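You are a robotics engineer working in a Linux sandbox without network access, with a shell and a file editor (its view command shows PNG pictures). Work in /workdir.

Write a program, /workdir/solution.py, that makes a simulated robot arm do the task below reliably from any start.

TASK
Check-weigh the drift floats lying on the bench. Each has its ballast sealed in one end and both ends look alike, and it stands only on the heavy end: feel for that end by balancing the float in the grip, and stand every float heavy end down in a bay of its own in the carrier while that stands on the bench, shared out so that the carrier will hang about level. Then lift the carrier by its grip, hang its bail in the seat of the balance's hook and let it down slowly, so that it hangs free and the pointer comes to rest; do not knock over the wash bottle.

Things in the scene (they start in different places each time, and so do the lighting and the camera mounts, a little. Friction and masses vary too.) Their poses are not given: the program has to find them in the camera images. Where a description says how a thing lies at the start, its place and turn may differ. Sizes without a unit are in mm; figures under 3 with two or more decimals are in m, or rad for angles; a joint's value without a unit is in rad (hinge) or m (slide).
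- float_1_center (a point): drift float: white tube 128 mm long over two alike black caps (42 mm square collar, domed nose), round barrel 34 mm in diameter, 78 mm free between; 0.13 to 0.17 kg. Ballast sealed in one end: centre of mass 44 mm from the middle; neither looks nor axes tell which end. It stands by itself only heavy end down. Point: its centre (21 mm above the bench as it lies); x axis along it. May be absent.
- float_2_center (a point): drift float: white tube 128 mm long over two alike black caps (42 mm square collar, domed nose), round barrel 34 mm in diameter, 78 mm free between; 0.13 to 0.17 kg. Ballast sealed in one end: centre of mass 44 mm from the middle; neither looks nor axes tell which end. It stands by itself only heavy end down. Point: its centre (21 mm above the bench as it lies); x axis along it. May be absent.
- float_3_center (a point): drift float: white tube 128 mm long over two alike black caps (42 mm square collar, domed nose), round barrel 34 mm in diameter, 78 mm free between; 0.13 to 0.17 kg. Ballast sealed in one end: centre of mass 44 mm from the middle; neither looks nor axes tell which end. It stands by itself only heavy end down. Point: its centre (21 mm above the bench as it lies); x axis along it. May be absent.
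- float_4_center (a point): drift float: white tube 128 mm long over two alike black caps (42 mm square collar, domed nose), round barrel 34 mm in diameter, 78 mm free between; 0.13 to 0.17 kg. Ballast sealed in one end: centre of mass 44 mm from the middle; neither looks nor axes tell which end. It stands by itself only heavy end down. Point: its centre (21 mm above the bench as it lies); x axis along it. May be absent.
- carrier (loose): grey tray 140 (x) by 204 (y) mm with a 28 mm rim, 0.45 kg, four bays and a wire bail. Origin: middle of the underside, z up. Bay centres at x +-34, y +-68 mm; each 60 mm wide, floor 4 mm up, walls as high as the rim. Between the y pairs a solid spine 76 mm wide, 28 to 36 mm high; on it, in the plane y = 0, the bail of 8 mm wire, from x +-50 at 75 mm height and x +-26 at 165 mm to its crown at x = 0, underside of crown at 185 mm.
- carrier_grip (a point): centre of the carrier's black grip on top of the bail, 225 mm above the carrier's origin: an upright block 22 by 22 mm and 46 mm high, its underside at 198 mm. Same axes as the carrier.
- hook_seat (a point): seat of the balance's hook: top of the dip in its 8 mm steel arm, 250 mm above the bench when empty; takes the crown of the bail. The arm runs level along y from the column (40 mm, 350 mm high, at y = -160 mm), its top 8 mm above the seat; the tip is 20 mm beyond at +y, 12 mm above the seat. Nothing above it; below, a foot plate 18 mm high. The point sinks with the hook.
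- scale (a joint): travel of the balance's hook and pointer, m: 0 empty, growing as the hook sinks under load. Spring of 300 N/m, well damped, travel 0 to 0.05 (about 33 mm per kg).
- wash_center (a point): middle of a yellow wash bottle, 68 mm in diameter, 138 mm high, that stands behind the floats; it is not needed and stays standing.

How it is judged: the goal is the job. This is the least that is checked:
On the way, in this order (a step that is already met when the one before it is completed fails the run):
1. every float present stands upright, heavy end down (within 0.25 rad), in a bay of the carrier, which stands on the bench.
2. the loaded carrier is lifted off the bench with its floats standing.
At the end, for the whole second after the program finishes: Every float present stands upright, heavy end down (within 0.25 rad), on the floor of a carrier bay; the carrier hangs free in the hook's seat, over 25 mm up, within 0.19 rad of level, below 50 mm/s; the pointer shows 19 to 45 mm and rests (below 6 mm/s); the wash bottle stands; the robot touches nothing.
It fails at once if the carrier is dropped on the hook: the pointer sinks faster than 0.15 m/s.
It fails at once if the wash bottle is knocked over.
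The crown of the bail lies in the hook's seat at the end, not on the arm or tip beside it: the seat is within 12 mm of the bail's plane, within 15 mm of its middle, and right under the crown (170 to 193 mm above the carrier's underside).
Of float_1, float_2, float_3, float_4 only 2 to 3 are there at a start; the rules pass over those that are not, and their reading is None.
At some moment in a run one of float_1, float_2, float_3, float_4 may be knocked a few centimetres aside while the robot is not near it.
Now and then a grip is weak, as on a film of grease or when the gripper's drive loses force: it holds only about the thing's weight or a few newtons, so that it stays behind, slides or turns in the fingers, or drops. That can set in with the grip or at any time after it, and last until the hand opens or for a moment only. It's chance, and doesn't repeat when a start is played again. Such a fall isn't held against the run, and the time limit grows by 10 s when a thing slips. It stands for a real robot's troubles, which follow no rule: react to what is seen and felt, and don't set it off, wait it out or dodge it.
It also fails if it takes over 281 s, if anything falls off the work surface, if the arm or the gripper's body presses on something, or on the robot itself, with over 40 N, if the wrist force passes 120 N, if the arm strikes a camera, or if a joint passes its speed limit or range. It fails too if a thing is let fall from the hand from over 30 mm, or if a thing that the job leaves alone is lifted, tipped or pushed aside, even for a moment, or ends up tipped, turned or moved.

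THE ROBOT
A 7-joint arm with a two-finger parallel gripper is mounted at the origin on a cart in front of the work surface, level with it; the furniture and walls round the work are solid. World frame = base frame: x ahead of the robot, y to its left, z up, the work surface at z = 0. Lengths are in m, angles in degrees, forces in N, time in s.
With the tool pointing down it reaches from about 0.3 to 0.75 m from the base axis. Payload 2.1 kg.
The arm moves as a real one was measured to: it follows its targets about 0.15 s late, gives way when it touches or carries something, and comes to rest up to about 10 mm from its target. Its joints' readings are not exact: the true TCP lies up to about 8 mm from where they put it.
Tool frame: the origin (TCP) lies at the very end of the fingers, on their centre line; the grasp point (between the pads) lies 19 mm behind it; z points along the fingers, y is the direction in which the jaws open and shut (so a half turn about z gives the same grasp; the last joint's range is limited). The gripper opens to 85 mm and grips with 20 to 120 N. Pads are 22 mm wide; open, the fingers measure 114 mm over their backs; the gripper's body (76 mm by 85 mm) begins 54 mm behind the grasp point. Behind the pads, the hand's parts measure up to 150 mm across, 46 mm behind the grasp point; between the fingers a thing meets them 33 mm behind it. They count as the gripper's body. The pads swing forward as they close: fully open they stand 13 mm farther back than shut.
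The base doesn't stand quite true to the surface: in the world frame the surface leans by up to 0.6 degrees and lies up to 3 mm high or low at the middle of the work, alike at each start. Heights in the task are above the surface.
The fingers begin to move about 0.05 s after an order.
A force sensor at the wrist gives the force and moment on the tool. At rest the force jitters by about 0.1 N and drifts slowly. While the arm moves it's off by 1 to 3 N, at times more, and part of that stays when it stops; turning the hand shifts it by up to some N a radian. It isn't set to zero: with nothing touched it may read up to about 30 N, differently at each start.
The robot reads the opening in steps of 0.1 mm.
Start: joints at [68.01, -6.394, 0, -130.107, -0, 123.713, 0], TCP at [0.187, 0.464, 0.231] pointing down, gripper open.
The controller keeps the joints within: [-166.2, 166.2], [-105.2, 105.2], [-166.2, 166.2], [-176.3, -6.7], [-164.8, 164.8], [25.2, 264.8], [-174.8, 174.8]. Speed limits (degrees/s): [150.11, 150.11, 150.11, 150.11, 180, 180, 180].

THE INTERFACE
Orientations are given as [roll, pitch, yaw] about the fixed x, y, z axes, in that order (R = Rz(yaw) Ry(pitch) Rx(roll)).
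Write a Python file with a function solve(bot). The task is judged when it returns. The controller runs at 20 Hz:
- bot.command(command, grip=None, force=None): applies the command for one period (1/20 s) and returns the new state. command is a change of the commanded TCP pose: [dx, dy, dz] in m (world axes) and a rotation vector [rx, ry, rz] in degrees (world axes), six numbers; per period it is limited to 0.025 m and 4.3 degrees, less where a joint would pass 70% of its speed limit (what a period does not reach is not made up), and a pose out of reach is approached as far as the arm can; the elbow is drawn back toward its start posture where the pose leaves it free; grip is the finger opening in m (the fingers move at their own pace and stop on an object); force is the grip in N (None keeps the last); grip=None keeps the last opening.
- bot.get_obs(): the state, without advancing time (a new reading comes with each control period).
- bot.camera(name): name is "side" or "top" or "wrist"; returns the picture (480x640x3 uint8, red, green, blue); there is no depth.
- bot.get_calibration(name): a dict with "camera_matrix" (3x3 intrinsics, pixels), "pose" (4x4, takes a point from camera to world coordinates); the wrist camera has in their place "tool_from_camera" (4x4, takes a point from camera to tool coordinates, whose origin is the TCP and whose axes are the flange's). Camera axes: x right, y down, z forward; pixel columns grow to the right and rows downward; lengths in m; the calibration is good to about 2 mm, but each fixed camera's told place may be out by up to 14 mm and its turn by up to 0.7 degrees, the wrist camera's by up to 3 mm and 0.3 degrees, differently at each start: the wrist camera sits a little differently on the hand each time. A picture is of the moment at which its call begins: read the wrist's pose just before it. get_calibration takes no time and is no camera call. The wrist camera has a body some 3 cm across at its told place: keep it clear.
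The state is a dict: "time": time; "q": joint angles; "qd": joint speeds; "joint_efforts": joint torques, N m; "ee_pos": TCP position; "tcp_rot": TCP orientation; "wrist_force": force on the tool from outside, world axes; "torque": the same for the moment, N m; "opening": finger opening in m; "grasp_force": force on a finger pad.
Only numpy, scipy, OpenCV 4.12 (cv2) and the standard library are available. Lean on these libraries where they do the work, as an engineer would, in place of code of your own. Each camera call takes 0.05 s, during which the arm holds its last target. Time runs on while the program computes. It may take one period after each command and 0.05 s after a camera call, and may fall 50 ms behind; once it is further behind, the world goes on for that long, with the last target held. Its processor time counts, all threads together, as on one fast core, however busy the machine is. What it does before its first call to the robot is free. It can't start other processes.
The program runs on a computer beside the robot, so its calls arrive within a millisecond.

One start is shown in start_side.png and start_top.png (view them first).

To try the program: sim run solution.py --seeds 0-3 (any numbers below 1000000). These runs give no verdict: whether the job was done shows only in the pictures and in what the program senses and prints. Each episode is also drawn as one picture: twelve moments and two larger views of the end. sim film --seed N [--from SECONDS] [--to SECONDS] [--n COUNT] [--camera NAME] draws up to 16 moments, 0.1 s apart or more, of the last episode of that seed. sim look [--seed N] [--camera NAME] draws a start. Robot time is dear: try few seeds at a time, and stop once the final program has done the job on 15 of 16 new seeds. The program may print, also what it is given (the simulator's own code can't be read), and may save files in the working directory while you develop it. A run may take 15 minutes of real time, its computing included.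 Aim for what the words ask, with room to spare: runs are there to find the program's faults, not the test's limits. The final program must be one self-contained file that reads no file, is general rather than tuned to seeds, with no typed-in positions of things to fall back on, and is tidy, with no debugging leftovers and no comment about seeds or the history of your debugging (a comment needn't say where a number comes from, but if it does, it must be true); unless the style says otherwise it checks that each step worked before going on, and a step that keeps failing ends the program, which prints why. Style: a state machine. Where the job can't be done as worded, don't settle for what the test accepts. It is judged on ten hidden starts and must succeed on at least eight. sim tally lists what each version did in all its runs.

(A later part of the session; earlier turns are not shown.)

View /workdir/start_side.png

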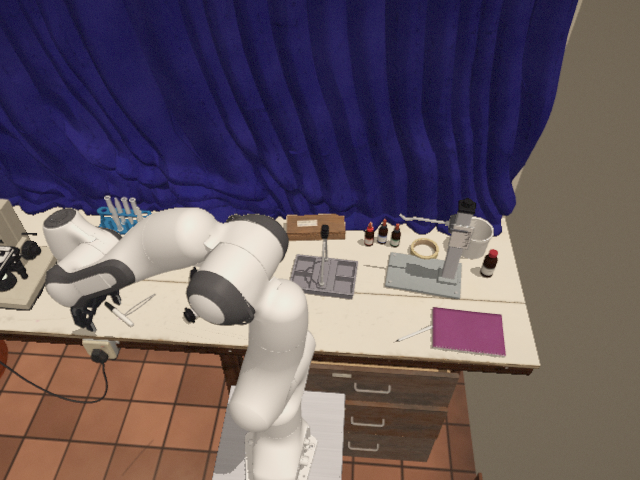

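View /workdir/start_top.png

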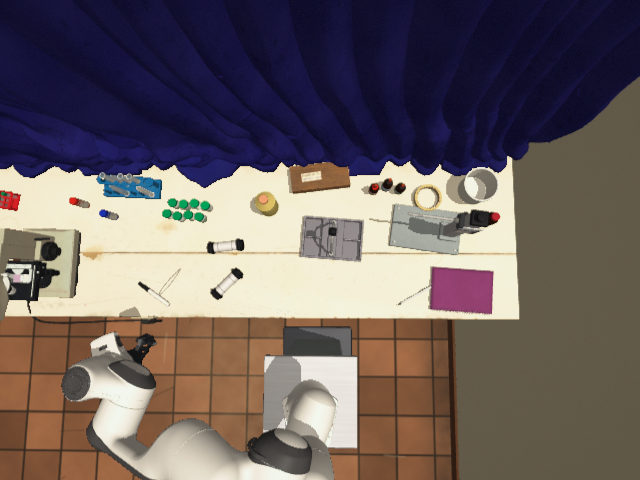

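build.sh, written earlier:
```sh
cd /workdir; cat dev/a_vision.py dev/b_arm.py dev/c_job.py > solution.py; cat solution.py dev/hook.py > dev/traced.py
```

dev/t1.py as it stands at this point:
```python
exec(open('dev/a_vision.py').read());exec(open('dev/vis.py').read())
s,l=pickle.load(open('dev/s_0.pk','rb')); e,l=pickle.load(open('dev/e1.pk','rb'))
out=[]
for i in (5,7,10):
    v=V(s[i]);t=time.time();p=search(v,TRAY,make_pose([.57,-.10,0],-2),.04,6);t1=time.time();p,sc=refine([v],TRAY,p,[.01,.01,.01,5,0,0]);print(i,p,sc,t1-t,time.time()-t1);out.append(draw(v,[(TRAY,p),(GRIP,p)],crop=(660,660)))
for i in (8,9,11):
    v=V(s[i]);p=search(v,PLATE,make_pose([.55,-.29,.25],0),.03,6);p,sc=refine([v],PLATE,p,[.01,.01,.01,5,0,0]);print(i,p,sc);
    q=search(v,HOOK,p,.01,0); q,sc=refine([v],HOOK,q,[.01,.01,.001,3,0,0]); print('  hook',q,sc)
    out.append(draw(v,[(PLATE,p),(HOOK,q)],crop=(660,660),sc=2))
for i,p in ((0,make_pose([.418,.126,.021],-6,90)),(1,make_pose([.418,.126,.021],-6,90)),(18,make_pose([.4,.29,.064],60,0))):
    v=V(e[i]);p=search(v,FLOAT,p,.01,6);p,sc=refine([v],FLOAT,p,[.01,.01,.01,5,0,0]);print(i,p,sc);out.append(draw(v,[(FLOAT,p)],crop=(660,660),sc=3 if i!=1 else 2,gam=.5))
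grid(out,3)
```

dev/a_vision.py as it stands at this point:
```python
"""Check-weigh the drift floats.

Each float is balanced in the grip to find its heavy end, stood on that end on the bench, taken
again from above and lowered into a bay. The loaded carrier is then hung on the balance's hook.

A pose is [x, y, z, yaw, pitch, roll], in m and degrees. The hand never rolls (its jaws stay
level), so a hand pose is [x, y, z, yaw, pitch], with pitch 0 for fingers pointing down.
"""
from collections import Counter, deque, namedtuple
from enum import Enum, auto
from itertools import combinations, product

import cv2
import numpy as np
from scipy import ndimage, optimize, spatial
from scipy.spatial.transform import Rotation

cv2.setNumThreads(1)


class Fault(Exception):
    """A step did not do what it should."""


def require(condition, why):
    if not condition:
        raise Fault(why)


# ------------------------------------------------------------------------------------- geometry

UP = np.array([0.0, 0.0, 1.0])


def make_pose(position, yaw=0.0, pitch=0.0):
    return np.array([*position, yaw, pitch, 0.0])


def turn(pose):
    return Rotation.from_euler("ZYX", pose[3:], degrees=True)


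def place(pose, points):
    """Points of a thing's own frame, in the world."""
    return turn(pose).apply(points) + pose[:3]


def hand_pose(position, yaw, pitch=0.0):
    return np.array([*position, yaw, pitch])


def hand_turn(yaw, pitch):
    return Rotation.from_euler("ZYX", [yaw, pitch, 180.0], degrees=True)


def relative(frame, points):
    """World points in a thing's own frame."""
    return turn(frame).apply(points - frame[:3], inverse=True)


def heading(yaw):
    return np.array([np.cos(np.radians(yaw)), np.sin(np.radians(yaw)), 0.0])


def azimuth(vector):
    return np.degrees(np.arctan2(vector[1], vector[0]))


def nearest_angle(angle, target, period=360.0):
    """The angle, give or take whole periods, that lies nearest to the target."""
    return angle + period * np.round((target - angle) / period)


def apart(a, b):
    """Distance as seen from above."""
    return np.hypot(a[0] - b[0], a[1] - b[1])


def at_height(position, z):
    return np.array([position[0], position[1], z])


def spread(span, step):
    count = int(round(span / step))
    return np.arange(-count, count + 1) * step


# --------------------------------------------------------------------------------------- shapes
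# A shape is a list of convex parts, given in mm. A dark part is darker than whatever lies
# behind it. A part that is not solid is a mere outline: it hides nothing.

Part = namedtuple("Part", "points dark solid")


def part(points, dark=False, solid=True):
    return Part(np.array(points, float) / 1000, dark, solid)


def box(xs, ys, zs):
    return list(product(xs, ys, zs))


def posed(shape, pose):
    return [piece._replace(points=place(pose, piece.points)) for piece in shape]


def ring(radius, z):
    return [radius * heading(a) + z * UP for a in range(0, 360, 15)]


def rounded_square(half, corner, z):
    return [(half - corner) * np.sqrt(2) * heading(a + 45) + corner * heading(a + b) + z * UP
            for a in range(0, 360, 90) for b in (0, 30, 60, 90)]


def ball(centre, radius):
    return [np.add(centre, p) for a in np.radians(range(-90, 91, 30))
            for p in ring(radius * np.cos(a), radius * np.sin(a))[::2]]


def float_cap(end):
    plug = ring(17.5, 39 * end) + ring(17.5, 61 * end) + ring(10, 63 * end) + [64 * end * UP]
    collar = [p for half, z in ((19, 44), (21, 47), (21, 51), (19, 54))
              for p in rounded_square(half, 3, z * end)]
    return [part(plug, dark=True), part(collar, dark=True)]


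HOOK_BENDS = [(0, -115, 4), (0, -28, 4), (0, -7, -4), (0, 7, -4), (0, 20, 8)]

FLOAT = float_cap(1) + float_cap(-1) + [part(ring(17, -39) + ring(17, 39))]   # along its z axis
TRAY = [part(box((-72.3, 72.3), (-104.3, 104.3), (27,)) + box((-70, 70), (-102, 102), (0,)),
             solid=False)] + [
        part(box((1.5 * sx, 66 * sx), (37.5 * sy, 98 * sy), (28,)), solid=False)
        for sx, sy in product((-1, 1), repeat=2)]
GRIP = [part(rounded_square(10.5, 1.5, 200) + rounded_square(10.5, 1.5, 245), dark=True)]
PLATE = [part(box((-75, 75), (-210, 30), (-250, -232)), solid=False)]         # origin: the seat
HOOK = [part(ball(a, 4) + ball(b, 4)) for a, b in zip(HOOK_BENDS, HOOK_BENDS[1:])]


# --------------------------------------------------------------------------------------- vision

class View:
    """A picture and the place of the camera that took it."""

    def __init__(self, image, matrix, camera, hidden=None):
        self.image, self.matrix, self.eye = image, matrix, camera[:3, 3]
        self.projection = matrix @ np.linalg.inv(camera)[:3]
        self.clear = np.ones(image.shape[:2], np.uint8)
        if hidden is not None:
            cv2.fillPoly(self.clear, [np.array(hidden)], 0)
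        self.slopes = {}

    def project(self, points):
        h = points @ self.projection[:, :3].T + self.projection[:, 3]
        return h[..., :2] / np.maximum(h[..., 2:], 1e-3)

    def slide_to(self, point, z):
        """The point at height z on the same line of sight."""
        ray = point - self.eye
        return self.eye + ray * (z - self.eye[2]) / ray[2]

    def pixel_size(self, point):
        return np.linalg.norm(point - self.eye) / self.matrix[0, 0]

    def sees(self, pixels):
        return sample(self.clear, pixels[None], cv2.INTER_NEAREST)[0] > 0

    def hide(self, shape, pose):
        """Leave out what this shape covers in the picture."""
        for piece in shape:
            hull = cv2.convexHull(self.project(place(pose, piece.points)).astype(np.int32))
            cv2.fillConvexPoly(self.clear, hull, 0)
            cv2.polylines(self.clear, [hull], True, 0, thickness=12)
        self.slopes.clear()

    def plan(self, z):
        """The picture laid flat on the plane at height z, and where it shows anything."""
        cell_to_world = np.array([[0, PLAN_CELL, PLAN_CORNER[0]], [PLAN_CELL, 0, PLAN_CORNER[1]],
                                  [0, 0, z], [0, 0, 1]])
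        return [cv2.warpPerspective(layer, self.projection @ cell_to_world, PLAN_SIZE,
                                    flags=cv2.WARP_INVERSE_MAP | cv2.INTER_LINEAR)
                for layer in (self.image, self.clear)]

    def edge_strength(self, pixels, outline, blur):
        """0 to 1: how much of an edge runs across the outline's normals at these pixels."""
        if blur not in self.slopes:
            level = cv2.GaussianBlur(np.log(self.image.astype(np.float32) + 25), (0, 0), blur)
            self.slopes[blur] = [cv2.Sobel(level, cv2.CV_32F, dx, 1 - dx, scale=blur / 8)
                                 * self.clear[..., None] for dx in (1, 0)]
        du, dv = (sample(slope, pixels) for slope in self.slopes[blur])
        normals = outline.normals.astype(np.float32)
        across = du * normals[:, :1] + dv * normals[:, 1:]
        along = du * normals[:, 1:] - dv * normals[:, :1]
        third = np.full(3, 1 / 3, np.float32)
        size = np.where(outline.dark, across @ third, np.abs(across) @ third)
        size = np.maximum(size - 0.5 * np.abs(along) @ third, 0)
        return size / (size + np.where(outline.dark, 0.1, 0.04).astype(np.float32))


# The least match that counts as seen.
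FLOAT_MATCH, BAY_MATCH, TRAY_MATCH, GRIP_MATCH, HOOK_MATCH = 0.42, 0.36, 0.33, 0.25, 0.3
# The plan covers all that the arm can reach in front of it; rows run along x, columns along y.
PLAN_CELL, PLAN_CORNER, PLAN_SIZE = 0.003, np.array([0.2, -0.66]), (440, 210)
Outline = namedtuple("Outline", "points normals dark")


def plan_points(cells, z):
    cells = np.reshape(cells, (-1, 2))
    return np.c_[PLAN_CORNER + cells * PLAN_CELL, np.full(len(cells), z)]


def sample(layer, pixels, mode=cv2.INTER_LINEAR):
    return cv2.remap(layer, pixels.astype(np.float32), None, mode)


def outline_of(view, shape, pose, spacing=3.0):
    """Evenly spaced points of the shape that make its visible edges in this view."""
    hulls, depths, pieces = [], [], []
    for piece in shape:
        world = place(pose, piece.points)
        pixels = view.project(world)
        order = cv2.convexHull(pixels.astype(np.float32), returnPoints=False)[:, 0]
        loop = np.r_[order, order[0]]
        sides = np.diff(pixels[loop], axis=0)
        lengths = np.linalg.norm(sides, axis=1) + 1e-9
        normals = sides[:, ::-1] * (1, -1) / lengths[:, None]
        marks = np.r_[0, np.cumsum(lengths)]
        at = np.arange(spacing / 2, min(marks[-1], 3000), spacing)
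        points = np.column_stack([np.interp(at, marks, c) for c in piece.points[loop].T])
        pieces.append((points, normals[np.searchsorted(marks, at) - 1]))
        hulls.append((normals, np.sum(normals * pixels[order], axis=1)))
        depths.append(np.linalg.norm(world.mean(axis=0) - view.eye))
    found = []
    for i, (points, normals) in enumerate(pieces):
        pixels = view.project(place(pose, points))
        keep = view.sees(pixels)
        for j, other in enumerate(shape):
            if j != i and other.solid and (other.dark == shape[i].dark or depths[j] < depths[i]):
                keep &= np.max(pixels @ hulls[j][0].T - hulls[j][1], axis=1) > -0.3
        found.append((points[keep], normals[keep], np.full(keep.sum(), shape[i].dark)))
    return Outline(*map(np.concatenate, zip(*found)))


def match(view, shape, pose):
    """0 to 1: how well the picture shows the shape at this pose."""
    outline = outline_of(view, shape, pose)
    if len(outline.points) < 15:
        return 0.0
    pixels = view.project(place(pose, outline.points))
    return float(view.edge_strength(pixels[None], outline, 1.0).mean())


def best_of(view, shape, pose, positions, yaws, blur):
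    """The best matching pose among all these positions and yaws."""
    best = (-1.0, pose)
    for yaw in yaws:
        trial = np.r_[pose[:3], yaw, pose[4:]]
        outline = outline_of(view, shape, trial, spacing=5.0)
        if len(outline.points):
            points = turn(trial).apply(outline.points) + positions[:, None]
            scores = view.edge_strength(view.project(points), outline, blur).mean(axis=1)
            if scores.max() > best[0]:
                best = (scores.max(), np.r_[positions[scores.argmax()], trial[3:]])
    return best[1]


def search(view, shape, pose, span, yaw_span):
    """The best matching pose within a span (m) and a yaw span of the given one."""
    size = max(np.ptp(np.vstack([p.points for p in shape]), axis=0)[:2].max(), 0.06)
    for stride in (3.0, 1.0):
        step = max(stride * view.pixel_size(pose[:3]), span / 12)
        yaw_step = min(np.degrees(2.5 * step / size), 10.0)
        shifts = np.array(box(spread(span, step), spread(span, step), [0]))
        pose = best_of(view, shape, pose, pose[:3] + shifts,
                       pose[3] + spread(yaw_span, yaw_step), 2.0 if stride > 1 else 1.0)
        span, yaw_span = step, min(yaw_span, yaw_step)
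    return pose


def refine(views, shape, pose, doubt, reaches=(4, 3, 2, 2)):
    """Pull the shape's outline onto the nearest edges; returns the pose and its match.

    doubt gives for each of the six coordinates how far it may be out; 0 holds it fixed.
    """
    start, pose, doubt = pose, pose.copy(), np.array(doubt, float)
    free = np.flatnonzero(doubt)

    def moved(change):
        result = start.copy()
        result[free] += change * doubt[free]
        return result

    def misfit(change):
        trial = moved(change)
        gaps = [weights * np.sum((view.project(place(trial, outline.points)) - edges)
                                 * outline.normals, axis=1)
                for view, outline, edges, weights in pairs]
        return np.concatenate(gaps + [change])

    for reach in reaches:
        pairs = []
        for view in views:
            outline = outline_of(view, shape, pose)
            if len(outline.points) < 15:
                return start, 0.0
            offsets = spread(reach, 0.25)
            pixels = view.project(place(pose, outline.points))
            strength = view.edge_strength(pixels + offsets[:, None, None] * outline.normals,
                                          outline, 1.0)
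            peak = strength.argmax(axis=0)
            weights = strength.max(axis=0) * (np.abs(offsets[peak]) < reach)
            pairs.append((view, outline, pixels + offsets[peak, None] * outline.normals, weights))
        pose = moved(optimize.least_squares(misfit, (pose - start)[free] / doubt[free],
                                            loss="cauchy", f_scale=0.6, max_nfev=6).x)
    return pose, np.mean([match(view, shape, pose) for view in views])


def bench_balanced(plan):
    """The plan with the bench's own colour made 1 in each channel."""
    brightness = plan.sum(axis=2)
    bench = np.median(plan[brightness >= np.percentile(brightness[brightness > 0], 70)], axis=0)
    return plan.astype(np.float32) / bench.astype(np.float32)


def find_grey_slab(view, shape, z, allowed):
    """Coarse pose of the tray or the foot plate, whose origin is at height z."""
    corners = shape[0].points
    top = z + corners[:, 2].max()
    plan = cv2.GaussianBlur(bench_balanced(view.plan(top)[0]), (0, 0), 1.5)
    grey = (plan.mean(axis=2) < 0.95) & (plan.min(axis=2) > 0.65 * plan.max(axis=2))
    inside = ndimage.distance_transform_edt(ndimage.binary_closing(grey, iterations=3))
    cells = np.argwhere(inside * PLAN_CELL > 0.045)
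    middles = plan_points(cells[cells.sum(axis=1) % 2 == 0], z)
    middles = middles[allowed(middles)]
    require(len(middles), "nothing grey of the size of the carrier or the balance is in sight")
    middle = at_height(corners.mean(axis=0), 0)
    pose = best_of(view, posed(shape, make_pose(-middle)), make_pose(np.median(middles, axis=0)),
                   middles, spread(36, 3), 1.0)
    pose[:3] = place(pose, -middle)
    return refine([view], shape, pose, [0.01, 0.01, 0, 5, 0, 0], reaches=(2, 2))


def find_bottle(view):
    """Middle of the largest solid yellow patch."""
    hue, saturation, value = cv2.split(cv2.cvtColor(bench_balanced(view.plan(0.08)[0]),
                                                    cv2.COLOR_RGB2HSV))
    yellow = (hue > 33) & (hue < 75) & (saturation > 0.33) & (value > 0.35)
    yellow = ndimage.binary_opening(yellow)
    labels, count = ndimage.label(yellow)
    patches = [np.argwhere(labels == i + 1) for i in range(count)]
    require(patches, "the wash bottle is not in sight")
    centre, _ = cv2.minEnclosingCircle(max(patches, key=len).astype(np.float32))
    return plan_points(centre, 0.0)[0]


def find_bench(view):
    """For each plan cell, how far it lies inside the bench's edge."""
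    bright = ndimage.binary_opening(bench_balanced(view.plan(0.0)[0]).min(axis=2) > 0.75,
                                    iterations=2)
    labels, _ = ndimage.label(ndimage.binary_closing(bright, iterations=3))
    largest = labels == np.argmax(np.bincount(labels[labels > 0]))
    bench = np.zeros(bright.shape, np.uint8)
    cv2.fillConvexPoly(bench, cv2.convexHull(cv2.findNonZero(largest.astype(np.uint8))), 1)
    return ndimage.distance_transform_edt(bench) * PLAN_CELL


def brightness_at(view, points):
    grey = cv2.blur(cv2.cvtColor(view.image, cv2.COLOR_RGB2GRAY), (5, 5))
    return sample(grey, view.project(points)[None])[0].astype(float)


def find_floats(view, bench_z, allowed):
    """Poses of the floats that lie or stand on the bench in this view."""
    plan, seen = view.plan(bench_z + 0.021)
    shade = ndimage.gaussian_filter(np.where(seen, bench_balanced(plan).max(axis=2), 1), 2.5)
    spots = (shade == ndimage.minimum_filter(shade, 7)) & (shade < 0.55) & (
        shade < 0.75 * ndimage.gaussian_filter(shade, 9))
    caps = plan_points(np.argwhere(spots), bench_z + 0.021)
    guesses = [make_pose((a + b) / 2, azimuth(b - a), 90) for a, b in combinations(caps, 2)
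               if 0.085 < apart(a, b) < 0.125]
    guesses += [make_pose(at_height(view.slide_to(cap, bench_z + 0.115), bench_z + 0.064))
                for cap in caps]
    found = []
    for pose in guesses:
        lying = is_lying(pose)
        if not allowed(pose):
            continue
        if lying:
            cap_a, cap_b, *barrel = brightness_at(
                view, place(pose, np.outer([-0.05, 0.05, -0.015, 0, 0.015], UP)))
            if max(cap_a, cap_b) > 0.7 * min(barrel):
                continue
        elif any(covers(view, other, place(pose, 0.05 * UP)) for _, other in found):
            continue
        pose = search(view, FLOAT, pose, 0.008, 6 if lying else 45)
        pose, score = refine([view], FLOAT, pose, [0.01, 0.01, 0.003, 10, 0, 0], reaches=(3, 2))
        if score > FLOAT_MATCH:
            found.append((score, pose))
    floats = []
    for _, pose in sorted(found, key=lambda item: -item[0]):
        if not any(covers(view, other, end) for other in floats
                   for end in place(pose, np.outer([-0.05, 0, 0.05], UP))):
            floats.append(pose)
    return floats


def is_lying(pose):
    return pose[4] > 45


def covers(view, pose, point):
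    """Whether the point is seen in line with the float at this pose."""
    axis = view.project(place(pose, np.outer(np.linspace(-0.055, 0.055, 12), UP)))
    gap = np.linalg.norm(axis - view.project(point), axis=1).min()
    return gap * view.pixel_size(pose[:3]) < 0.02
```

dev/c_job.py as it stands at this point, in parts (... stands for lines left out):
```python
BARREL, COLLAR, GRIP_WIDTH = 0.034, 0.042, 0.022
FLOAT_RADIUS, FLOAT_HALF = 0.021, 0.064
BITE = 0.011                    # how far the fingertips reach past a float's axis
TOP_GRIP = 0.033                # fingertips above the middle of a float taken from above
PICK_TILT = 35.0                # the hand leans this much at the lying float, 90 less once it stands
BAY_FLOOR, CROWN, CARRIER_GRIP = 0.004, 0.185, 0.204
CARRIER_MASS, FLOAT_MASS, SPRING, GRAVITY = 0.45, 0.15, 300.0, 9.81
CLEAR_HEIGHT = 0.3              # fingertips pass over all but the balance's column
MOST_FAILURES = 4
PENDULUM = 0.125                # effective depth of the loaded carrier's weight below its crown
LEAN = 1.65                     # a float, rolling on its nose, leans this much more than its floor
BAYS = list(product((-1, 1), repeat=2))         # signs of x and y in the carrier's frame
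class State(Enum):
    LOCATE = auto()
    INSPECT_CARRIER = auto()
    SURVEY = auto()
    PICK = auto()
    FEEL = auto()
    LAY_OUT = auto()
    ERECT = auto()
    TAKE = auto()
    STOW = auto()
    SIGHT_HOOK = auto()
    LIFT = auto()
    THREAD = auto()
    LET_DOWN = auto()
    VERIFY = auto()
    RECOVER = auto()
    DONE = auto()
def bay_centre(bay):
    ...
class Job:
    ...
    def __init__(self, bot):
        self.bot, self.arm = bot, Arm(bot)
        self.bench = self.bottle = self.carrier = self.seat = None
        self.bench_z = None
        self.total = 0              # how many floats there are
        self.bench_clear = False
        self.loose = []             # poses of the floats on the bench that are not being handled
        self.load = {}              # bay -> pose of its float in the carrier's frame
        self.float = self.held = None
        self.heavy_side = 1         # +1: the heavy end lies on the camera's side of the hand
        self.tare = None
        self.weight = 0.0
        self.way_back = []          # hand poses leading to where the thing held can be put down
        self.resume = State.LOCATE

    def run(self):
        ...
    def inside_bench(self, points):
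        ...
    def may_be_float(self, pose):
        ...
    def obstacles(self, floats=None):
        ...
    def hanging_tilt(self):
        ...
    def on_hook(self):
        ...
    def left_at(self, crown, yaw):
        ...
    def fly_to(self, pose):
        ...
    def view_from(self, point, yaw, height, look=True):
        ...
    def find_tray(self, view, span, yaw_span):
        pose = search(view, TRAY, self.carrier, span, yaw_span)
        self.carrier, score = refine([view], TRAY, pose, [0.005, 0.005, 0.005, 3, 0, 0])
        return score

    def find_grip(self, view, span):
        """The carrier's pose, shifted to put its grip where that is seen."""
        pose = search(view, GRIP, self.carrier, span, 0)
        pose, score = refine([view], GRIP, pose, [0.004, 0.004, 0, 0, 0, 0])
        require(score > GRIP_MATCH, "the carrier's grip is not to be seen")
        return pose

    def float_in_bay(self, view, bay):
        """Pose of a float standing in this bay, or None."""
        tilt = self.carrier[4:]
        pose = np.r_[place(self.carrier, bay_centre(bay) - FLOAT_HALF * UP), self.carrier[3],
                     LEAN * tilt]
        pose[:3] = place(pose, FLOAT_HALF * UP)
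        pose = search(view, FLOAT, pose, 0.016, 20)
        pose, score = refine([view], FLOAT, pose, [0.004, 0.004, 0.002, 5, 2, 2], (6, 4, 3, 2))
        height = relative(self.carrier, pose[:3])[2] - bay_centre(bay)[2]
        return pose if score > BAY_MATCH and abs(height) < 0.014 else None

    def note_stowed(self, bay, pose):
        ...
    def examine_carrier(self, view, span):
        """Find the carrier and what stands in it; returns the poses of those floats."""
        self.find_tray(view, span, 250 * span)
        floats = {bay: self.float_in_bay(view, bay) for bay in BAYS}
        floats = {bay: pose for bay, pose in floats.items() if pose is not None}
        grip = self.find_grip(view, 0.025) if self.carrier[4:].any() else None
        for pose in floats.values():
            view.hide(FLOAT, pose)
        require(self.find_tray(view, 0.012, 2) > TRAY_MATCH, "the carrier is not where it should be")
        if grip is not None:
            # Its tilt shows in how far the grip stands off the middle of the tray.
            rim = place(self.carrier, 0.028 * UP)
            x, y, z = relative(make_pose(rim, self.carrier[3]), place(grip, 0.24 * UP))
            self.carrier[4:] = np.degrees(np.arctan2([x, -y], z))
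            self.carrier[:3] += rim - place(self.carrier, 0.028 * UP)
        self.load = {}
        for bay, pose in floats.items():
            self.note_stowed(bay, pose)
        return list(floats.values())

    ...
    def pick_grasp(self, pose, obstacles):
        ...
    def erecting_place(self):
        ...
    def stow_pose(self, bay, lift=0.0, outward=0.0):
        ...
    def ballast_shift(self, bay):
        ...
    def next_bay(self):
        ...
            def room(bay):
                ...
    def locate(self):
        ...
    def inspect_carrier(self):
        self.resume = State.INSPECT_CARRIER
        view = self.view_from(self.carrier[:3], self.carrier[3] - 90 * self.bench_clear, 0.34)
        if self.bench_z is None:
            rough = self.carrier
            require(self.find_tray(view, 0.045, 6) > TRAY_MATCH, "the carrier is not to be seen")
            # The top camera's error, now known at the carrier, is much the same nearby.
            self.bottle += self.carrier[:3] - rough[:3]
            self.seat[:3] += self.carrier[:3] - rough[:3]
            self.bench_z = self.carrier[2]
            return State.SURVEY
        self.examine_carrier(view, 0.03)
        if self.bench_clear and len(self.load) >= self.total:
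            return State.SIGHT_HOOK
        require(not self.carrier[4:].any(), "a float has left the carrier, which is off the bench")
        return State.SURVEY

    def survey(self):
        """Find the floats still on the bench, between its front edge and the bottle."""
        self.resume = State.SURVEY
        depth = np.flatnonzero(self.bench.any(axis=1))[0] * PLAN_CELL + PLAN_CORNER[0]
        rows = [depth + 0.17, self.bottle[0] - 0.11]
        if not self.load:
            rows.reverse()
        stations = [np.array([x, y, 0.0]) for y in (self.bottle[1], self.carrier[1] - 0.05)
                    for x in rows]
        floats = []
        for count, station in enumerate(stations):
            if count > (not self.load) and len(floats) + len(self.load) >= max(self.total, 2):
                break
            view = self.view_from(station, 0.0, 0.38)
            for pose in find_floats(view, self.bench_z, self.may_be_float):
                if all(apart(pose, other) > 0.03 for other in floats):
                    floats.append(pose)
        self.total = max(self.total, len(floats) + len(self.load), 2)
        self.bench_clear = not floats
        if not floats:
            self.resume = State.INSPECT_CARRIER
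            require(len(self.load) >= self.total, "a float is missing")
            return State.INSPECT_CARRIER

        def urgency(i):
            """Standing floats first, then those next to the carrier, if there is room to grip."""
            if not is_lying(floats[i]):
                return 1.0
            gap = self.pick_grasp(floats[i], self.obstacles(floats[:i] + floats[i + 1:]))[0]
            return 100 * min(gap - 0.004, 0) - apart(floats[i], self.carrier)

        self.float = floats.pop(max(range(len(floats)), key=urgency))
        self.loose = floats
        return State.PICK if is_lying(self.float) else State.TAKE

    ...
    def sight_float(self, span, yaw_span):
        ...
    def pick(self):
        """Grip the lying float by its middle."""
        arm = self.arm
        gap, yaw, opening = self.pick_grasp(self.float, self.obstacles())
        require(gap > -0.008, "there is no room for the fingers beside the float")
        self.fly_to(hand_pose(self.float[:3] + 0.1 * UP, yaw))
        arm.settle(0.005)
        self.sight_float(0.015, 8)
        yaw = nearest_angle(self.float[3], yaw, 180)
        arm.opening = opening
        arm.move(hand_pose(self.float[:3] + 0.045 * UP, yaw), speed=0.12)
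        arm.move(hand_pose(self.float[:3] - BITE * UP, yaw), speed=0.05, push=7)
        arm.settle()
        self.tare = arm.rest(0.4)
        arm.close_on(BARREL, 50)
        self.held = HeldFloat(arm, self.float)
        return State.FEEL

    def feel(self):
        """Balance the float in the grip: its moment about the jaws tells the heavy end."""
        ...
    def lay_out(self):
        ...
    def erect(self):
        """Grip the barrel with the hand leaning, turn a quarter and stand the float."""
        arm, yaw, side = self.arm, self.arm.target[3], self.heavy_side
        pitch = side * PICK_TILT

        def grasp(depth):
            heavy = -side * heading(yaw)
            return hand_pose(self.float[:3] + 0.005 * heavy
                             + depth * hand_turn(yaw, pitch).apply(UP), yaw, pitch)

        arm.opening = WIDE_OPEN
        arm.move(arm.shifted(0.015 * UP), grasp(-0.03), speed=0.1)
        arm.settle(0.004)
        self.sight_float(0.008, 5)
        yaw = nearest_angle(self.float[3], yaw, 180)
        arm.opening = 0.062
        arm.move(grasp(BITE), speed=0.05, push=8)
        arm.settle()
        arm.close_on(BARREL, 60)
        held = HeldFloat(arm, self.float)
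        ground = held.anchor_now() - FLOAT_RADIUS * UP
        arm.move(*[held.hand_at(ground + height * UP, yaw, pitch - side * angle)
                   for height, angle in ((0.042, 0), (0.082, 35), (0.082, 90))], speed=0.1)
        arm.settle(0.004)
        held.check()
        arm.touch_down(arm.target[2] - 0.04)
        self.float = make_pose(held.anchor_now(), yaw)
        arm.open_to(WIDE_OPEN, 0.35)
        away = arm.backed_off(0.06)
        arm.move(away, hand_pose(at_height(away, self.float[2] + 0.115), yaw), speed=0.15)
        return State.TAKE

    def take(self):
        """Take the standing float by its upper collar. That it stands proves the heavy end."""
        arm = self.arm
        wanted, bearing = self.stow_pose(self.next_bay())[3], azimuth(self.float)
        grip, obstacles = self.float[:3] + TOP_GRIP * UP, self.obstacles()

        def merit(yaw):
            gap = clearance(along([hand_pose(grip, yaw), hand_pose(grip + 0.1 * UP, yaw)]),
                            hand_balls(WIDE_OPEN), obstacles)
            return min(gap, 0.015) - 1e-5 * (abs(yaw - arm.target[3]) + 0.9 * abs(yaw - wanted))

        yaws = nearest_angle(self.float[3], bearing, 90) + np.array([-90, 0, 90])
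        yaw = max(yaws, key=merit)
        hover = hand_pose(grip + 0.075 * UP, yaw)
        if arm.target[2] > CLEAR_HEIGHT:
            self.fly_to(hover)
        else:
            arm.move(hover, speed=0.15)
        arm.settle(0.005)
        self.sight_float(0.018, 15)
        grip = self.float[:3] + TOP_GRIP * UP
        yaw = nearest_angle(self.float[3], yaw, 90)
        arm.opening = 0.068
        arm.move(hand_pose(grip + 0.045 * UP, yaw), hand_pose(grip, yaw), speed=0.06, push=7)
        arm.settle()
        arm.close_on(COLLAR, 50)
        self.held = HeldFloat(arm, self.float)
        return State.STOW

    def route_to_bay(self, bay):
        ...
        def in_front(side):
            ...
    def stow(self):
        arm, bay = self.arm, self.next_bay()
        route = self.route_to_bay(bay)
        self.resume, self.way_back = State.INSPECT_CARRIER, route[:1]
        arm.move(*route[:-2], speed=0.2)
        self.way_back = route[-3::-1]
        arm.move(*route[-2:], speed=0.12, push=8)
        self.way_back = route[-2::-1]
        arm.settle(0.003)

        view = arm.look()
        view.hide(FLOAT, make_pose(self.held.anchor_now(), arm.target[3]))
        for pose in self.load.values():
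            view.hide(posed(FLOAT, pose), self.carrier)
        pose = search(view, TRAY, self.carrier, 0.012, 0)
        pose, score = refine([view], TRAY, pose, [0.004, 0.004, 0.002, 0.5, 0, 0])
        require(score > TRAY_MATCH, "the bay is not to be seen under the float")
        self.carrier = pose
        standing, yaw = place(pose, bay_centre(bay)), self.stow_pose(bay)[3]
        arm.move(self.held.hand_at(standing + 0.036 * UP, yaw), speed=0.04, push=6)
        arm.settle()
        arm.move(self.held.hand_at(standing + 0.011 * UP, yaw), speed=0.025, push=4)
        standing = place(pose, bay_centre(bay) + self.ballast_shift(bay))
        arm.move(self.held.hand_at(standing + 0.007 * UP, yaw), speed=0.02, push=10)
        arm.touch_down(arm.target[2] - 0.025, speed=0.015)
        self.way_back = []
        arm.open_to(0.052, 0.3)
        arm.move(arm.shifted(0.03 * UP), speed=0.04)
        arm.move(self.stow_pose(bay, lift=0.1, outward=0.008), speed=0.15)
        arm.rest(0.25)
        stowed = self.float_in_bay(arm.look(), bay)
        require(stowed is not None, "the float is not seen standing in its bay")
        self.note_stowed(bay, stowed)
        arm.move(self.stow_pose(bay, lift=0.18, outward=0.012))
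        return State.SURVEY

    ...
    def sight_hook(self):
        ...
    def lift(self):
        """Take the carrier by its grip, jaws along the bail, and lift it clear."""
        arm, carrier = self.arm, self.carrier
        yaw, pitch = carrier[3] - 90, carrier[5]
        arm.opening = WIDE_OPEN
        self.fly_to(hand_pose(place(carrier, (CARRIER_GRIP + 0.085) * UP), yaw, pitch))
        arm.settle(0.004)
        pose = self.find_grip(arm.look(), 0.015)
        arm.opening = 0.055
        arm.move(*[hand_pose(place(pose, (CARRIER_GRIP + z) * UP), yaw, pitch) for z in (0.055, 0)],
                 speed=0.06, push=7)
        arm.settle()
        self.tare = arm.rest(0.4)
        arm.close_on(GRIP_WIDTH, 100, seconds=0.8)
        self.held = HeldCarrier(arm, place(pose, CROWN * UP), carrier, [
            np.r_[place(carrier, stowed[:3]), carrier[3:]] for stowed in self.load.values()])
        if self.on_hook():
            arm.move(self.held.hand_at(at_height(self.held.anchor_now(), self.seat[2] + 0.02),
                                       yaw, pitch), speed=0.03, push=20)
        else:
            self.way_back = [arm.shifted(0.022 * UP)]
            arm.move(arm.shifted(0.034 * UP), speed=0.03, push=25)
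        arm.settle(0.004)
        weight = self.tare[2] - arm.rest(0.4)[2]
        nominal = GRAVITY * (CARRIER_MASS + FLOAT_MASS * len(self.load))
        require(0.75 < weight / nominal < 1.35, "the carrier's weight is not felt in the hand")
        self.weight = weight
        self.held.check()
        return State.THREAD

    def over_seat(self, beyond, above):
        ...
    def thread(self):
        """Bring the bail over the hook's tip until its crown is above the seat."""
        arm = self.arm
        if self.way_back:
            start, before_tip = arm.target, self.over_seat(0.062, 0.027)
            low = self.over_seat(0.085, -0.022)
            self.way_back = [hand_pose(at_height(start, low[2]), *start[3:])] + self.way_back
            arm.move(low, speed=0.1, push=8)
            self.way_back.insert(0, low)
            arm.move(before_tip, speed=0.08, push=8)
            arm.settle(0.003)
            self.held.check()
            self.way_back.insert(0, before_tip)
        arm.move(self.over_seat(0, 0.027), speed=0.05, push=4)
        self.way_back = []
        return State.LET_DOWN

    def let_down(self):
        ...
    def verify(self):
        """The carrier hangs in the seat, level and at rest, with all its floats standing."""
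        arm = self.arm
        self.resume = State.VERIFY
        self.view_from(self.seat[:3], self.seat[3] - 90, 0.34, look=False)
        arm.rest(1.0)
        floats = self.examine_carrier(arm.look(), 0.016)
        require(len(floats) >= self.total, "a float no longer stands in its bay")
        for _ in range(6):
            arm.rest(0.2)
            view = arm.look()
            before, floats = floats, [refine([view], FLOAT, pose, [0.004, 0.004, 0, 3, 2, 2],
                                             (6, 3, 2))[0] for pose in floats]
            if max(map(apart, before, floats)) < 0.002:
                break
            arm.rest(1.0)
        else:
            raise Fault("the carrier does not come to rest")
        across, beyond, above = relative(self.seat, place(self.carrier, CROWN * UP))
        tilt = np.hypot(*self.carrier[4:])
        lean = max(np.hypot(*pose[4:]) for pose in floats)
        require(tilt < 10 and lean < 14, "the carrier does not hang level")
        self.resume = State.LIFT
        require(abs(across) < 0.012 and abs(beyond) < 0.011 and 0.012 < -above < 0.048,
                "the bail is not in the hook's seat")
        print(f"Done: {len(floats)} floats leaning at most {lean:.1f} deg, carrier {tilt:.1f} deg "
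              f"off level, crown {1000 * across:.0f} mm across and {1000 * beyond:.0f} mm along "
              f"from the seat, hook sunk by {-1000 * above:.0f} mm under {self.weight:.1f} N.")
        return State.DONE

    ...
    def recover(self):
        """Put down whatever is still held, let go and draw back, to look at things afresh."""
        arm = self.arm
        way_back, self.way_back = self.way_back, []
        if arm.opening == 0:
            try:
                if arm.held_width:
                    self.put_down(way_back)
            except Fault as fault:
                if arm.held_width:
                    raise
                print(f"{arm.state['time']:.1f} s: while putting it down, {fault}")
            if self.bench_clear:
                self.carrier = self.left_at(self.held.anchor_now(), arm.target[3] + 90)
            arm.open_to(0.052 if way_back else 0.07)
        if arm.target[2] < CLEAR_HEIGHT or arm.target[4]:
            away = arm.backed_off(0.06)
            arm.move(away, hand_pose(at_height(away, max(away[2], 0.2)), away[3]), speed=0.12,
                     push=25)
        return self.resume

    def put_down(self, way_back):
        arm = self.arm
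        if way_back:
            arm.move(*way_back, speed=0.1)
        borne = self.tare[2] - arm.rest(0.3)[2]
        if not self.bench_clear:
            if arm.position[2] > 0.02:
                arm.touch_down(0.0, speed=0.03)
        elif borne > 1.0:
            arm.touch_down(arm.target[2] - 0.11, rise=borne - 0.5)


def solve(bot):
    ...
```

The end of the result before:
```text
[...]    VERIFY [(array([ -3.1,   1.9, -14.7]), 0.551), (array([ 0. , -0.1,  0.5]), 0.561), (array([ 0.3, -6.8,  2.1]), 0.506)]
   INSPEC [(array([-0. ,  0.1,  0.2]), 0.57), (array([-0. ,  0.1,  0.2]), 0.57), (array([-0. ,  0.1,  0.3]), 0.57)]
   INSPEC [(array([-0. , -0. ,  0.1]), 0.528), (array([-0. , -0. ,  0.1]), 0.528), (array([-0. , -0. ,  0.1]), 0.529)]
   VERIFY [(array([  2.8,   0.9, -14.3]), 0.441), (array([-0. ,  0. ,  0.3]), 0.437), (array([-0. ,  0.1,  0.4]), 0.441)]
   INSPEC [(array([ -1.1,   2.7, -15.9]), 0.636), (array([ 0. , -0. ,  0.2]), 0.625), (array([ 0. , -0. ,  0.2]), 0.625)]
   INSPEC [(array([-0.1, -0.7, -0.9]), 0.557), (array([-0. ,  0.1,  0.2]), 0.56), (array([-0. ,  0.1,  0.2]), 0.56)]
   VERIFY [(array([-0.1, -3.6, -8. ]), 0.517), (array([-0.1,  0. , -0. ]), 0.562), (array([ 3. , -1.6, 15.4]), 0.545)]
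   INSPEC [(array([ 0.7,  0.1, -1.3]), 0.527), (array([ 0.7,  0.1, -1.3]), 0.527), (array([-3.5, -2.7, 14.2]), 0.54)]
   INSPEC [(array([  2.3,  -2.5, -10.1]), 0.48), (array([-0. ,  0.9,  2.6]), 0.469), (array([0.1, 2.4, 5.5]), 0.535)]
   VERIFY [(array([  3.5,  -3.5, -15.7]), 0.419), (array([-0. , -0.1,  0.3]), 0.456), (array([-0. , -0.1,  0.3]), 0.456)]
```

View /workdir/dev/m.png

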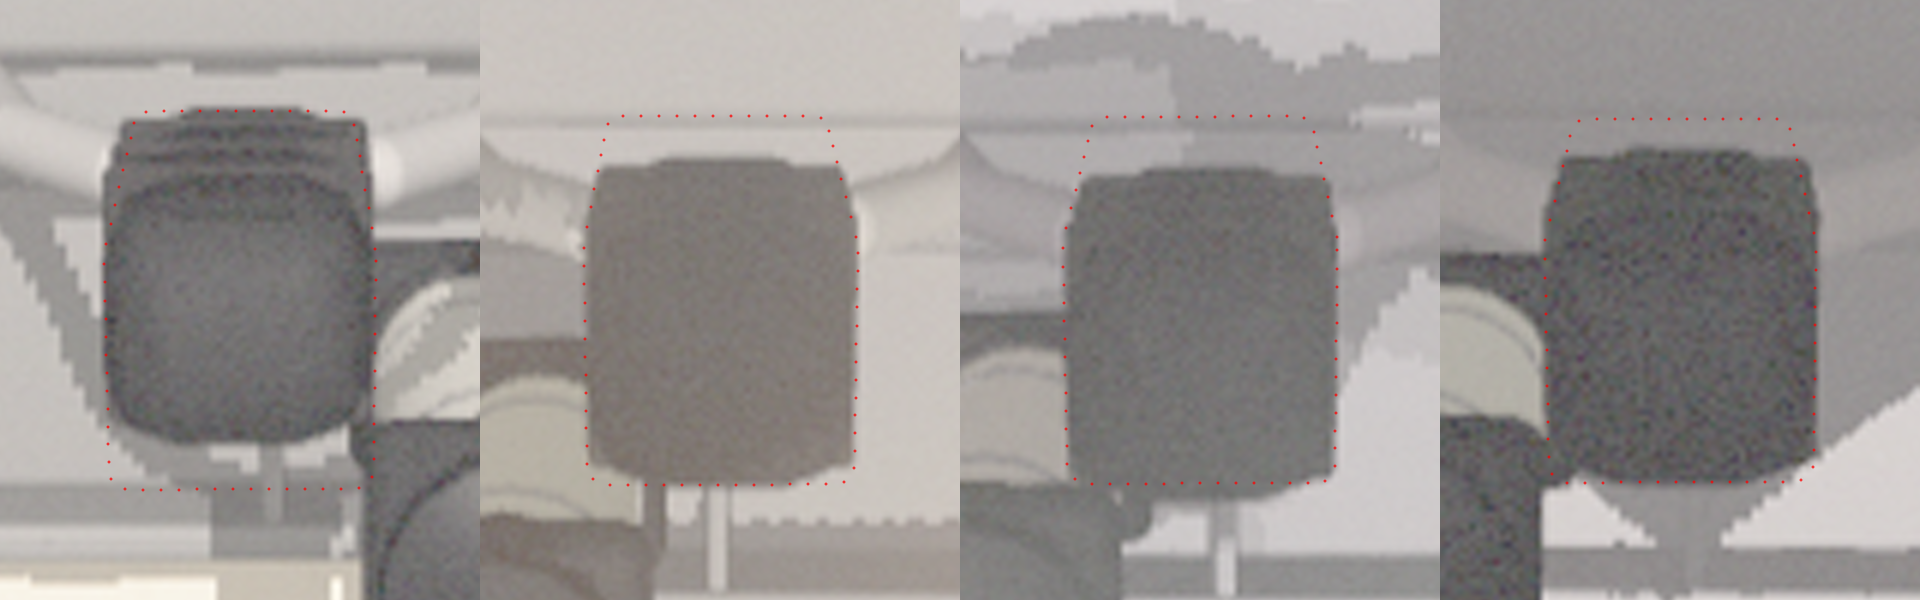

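```bash
cd /workdir; python3 - <<'E'
exec(open('dev/ed.py').read())
edit('dev/a_vision.py',
("GRIP = [part(rounded_square(10.5, 1.5, 200) + rounded_square(10.5, 1.5, 245), dark=True)]","GRIP = [part(rounded_square(10.8, 1.5, 210) + rounded_square(10.8, 1.5, 237) + ring(8, 244),\n             dark=True)]"),
("FLOAT_MATCH, BAY_MATCH, TRAY_MATCH, GRIP_MATCH, HOOK_MATCH = 0.42, 0.36, 0.33, 0.25, 0.3","FLOAT_MATCH, TRAY_MATCH, GRIP_MATCH, HOOK_MATCH = 0.42, 0.33, 0.25, 0.3\nEXPECTED_MATCH = 0.35           # for a float that was put in that very place"),
)
edit('dev/c_job.py',
('''        self.bench_z = None
        self.total = 0              # how many floats there are
''','''        self.bench_z = 0.0          # the bench's height as the hand finds it
        self.total = 0              # how many floats there seem to be
        self.handled = 0            # how many there are for certain
'''),
('''        self.carrier, score = refine([view], TRAY, pose, [0.005, 0.005, 0.005, 3, 0, 0])''','''        self.carrier, score = refine([view], TRAY, pose, [0.005, 0.005, 0, 3, 0, 0])'''),
('''    def float_in_bay(self, view, bay):''','''    def float_in_bay(self, view, bay, expected):'''),
('''        return pose if score > BAY_MATCH and abs(height) < 0.014 else None''','''        seen = score > (EXPECTED_MATCH if expected else FLOAT_MATCH)
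        return pose if seen and abs(height) < 0.016 else None'''),
("{bay: self.float_in_bay(view, bay) for bay in BAYS}","{bay: self.float_in_bay(view, bay, bay in self.load) for bay in BAYS}"),
("self.float_in_bay(arm.look(), bay)","self.float_in_bay(arm.look(), bay, expected=True)"),
('''        if self.bench_z is None:
''','''        if not self.total:
'''),
('''            self.bench_z = self.carrier[2]
            return State.SURVEY
        self.examine_carrier(view, 0.03)''','''            return State.SURVEY
        self.examine_carrier(view, 0.04)'''),
("        self.total = max(self.total, len(floats) + len(self.load), 2)","        self.total = max(self.handled, len(floats) + len(self.load), 2)"),
('''        self.held = HeldFloat(arm, self.float)
        return State.FEEL''','''        self.held = HeldFloat(arm, self.float)
        self.handled = max(self.handled, len(self.load) + 1)
        return State.FEEL'''),
('''        self.float = make_pose(held.anchor_now(), yaw)
''','''        self.float = make_pose(held.anchor_now(), yaw)
'''),
('''        self.held = HeldFloat(arm, self.float)
        return State.STOW''','''        self.held = HeldFloat(arm, self.float)
        self.handled = max(self.handled, len(self.load) + 1)
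        if not self.load:
            self.bench_z = self.carrier[2] = self.float[2] - FLOAT_HALF
        return State.STOW'''),
("[0.004, 0.004, 0.002, 0.5, 0, 0]","[0.004, 0.004, 0, 0.5, 0, 0]"),
('''        arm.move(self.held.hand_at(standing + 0.011''','''        self.way_back = []
        arm.open_to(0.052''','''        arm.touch_down(arm.target[2] - 0.052)
        floor = self.held.anchor_now()[2] - standing[2]
        require(floor < 0.018, "the float has landed on the rim")
        if abs(floor) < 0.009:
            self.bench_z = self.carrier[2] = pose[2] + floor
        shift = turn(pose).apply(self.ballast_shift(bay))
        if shift.any():
            arm.move(arm.shifted(0.006 * UP), arm.shifted(shift + 0.006 * UP), speed=0.02, push=12)
            arm.settle()
            arm.touch_down(arm.target[2] - 0.016, speed=0.015)
'''),
('''        yaw, pitch = carrier[3] - 90, carrier[5]
''','''        self.resume, self.held = State.INSPECT_CARRIER, None
        yaw, pitch = carrier[3] - 90, carrier[5]
'''),
("arm.move(low, speed=0.1, push=8)","arm.move(low, speed=0.1, push=5.5)"),
("arm.move(before_tip, speed=0.08, push=8)","arm.move(before_tip, speed=0.08, push=5.5)"),
('''        across, beyond, above = relative(self.seat, place(self.carrier, CROWN * UP))
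''','''        across, beyond, above = relative(self.seat, place(self.carrier, CROWN * UP))
        above += np.mean([relative(self.carrier, pose[:3])[2] for pose in floats]) - (
            BAY_FLOOR + FLOAT_HALF)
'''),
("            if self.bench_clear:\n                self.carrier = self.left_at","            if isinstance(self.held, HeldCarrier):\n                self.carrier = self.left_at"),
('''        borne = self.tare[2] - arm.rest(0.3)[2]
        if not self.bench_clear:
            if arm.position[2] > 0.02:
                arm.touch_down(0.0, speed=0.03)
        elif borne > 1.0:
            arm.touch_down(arm.target[2] - 0.11, rise=borne - 0.5)
''','''        if isinstance(self.held, HeldCarrier):
            borne = self.tare[2] - arm.rest(0.3)[2]
            if borne > 1.0:
                arm.touch_down(self.bench_z + CARRIER_GRIP - 0.01, rise=borne - 0.5)
        elif arm.position[2] > self.bench_z + 0.02:
            arm.touch_down(self.bench_z + 0.005, speed=0.03)
'''),
('''                if arm.held_width:
                    raise
                print(f"{arm.state['time']:.1f} s: while putting it down, {fault}")''','''                print(f"{arm.state['time']:.1f} s: while putting it down, {fault}")
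                if arm.held_width and not self.is_down():
                    raise'''),
('''    def put_down(self''','''    def is_down(self):
        """Whether the hand is so low that what it holds must be on the bench."""
        height = CARRIER_GRIP if isinstance(self.held, HeldCarrier) else 0.02
        return self.arm.position[2] < self.bench_z + height

    def put_down(self'''),
("        elif arm.position[2] > self.bench_z + 0.02:","        elif not self.is_down():"),
)
E
sh dev/build.sh
cat > dev/inject.py <<'E'

_done=set()
def INJECT(arm,state):
    tag=int(_L['shots'][0]['img'].sum())%100000 if _L['shots'] else 0
    if not arm.held_width: return
    def drop(k,t=.5):
        if k in _done: return
        _done.add(k); print('  inject',k,round(arm.state['time'],1))
        for _ in range(int(t*20)): arm.state=arm.bot.command(np.zeros(6),arm.held_width+.012)
    J=_J; rel=relative(J.carrier,arm.position); rs=relative(J.seat,arm.position)
    if tag==6810:
        if state=='STOW' and arm.position[2]>.145 and apart(arm.position,J.float)>.08: drop('stow-bench')
        if state=='THREAD' and rs[1]<.068 and rs[2]>.04: drop('before-tip')
    if tag==54821:
        if state=='STOW' and -.078<rel[0]<-.06 and abs(rel[1])<.09 and J.load: drop('stow-rim')
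        if state=='THREAD' and rs[1]<.16: drop('carry')
    if tag==32760:
        if state=='ERECT' and abs(arm.target[4]+40*J.heavy_side)<3: drop('erect')
        if state=='THREAD' and rs[1]<.012: drop('threaded')
    if tag==25630:
        if state=='STOW' and -.045<rel[0] and abs(rel[1])<.09 and not J.load: drop('stow-bay')
        if state=='THREAD' and rs[1]<.035: drop('at-tip')
E
cat dev/traced.py dev/inject.py > dev/injected.py; time sim run dev/injected.py --seeds 1-4
```

```text
seed 1: ran (163.81 s, 4.01 s of it while the program computed)
  peaks (forces smoothed over 0.04 s; joint_speed as a share of its limit): {'wrist_N': 9.65, 'joint_speed': 0.48}
  printed:
      inject stow-bay 40.3
    41.0 s: STOW failed: it slipped out of the fingers
      inject at-tip 155.5
    156.2 s: THREAD failed: the hand met something on its way
    156.3 s: while putting it down, it slipped out of the fingers
    158.8 s: INSPECT_CARRIER failed: a float has left the carrier, which is off the bench
    159.8 s: INSPECT_CARRIER failed: a float has left the carrier, which is off the bench
    160.9 s: INSPECT_CARRIER failed: a float has left the carrier, which is off the bench
    162.0 s: INSPECT_CARRIER failed: the carrier's grip is not to be seen
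    Giving up: INSPECT_CARRIER keeps failing (the carrier's grip is not to be seen).
    r25630 wall 404 pics 50 LOCAT:0 INSPE:0 SURVE:4 PICK:7 FEEL:14 LAY_O:15 ERECT:20 TAKE:32 STOW:36 RECOV:41 INSPE:43 SURVE:45 PICK:47 FEEL:54 LAY_O:56 ERECT:60 TAKE:73 STOW:76 SURVE:91 PICK:93 FEEL:99 LAY_O:101 ERECT:106 TAKE:118 STOW:122 SURVE:135 INSPE:137 SIGHT:140 LIFT:143 THREA:151 RECOV:156 INSPE:158 RECOV:159 INSPE:159 RECOV:160 INSPE:160 RECOV:161 INSPE:161 RECOV:162
seed 2: ran (133.3 s, 6.2 s of it while the program computed)
  peaks (forces smoothed over 0.04 s; joint_speed as a share of its limit): {'wrist_N': 8.26, 'joint_speed': 0.52}
  printed:
      inject stow-bench 38.1
    38.8 s: STOW failed: it slipped out of the fingers
      inject before-tip 124.6
    125.3 s: THREAD failed: the hand met something on its way
    125.4 s: while putting it down, it slipped out of the fingers
    127.7 s: INSPECT_CARRIER failed: a float has left the carrier, which is off the bench
    128.9 s: INSPECT_CARRIER failed: a float has left the carrier, which is off the bench
    130.2 s: INSPECT_CARRIER failed: a float has left the carrier, which is off the bench
    131.4 s: INSPECT_CARRIER failed: a float has left the carrier, which is off the bench
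    Giving up: INSPECT_CARRIER keeps failing (a float has left the carrier, which is off the bench).
    r06810 wall 296 pics 43 LOCAT:0 INSPE:0 SURVE:4 PICK:8 FEEL:14 LAY_O:16 ERECT:20 TAKE:33 STOW:36 RECOV:39 INSPE:40 SURVE:42 TAKE:46 STOW:51 SURVE:62 PICK:65 FEEL:71 LAY_O:73 ERECT:78 TAKE:91 STOW:94 SURVE:106 INSPE:108 SIGHT:111 LIFT:114 THREA:122 RECOV:125 INSPE:127 RECOV:128 INSPE:128 RECOV:129 INSPE:129 RECOV:130 INSPE:130 RECOV:131
seed 3: ran (162.51 s, 4.66 s of it while the program computed)
  peaks (forces smoothed over 0.04 s; joint_speed as a share of its limit): {'wrist_N': 23.32, 'joint_speed': 0.56}
  printed:
    15.2 s: FEEL failed: it slipped out of the fingers
    28.9 s: FEEL failed: it slipped out of the fingers
      inject stow-rim 113.3
    114.0 s: STOW failed: it slipped out of the fingers
      inject carry 135.7
    136.4 s: THREAD failed: the hand met something on its way
    136.4 s: while putting it down, it slipped out of the fingers
    Done: 2 floats leaning at most 2.7 deg, carrier 1.4 deg off level, crown -0 mm across and -1 mm along from the seat, hook sunk by 28 mm under 7.6 N.
    r54821 wall 336 pics 48 LOCAT:0 INSPE:0 SURVE:4 PICK:7 FEEL:14 RECOV:15 SURVE:18 PICK:21 FEEL:28 RECOV:29 SURVE:31 PICK:35 FEEL:41 LAY_O:43 ERECT:50 TAKE:62 STOW:66 SURVE:77 PICK:80 FEEL:86 LAY_O:88 ERECT:93 TAKE:106 STOW:109 RECOV:114 INSPE:116 SURVE:118 INSPE:120 SIGHT:122 LIFT:125 THREA:134 RECOV:136 INSPE:138 SIGHT:139 LIFT:139 THREA:146 LET_D:150 VERIF:159
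seed 4: ran (148.95 s, 4.2 s of it while the program computed)
  peaks (forces smoothed over 0.04 s; joint_speed as a share of its limit): {'wrist_N': 8.16, 'joint_speed': 0.54}
  printed:
    25.7 s: ERECT failed: it slipped out of the fingers
      inject erect 50.9
    52.5 s: ERECT failed: the float has slid or turned in the fingers
      inject threaded 141.7
    142.4 s: THREAD failed: the hand met something on its way
    142.5 s: while putting it down, it slipped out of the fingers
    Done: 2 floats leaning at most 1.0 deg, carrier 1.5 deg off level, crown 1 mm across and 1 mm along from the seat, hook sunk by 25 mm under 7.6 N.
    r32760 wall 307 pics 48 LOCAT:0 INSPE:0 SURVE:4 PICK:7 FEEL:13 LAY_O:15 ERECT:20 RECOV:26 SURVE:28 PICK:32 FEEL:39 LAY_O:41 ERECT:44 RECOV:53 SURVE:56 TAKE:60 STOW:66 SURVE:76 PICK:79 FEEL:86 LAY_O:87 ERECT:93 TAKE:105 STOW:109 SURVE:120 INSPE:123 SIGHT:125 LIFT:128 THREA:137 RECOV:142 INSPE:144 SIGHT:145 VERIF:145
seed 1 drawn, picture: /workdir/pics/film_43_1.png
seed 2 drawn, picture: /workdir/pics/film_43_2.png
seed 3 drawn, picture: /workdir/pics/film_43_3.png
seed 4 drawn, picture: /workdir/pics/film_43_4.png
4 run

real	7m17.904s
user	0m0.049s
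sys	0m0.008s
```

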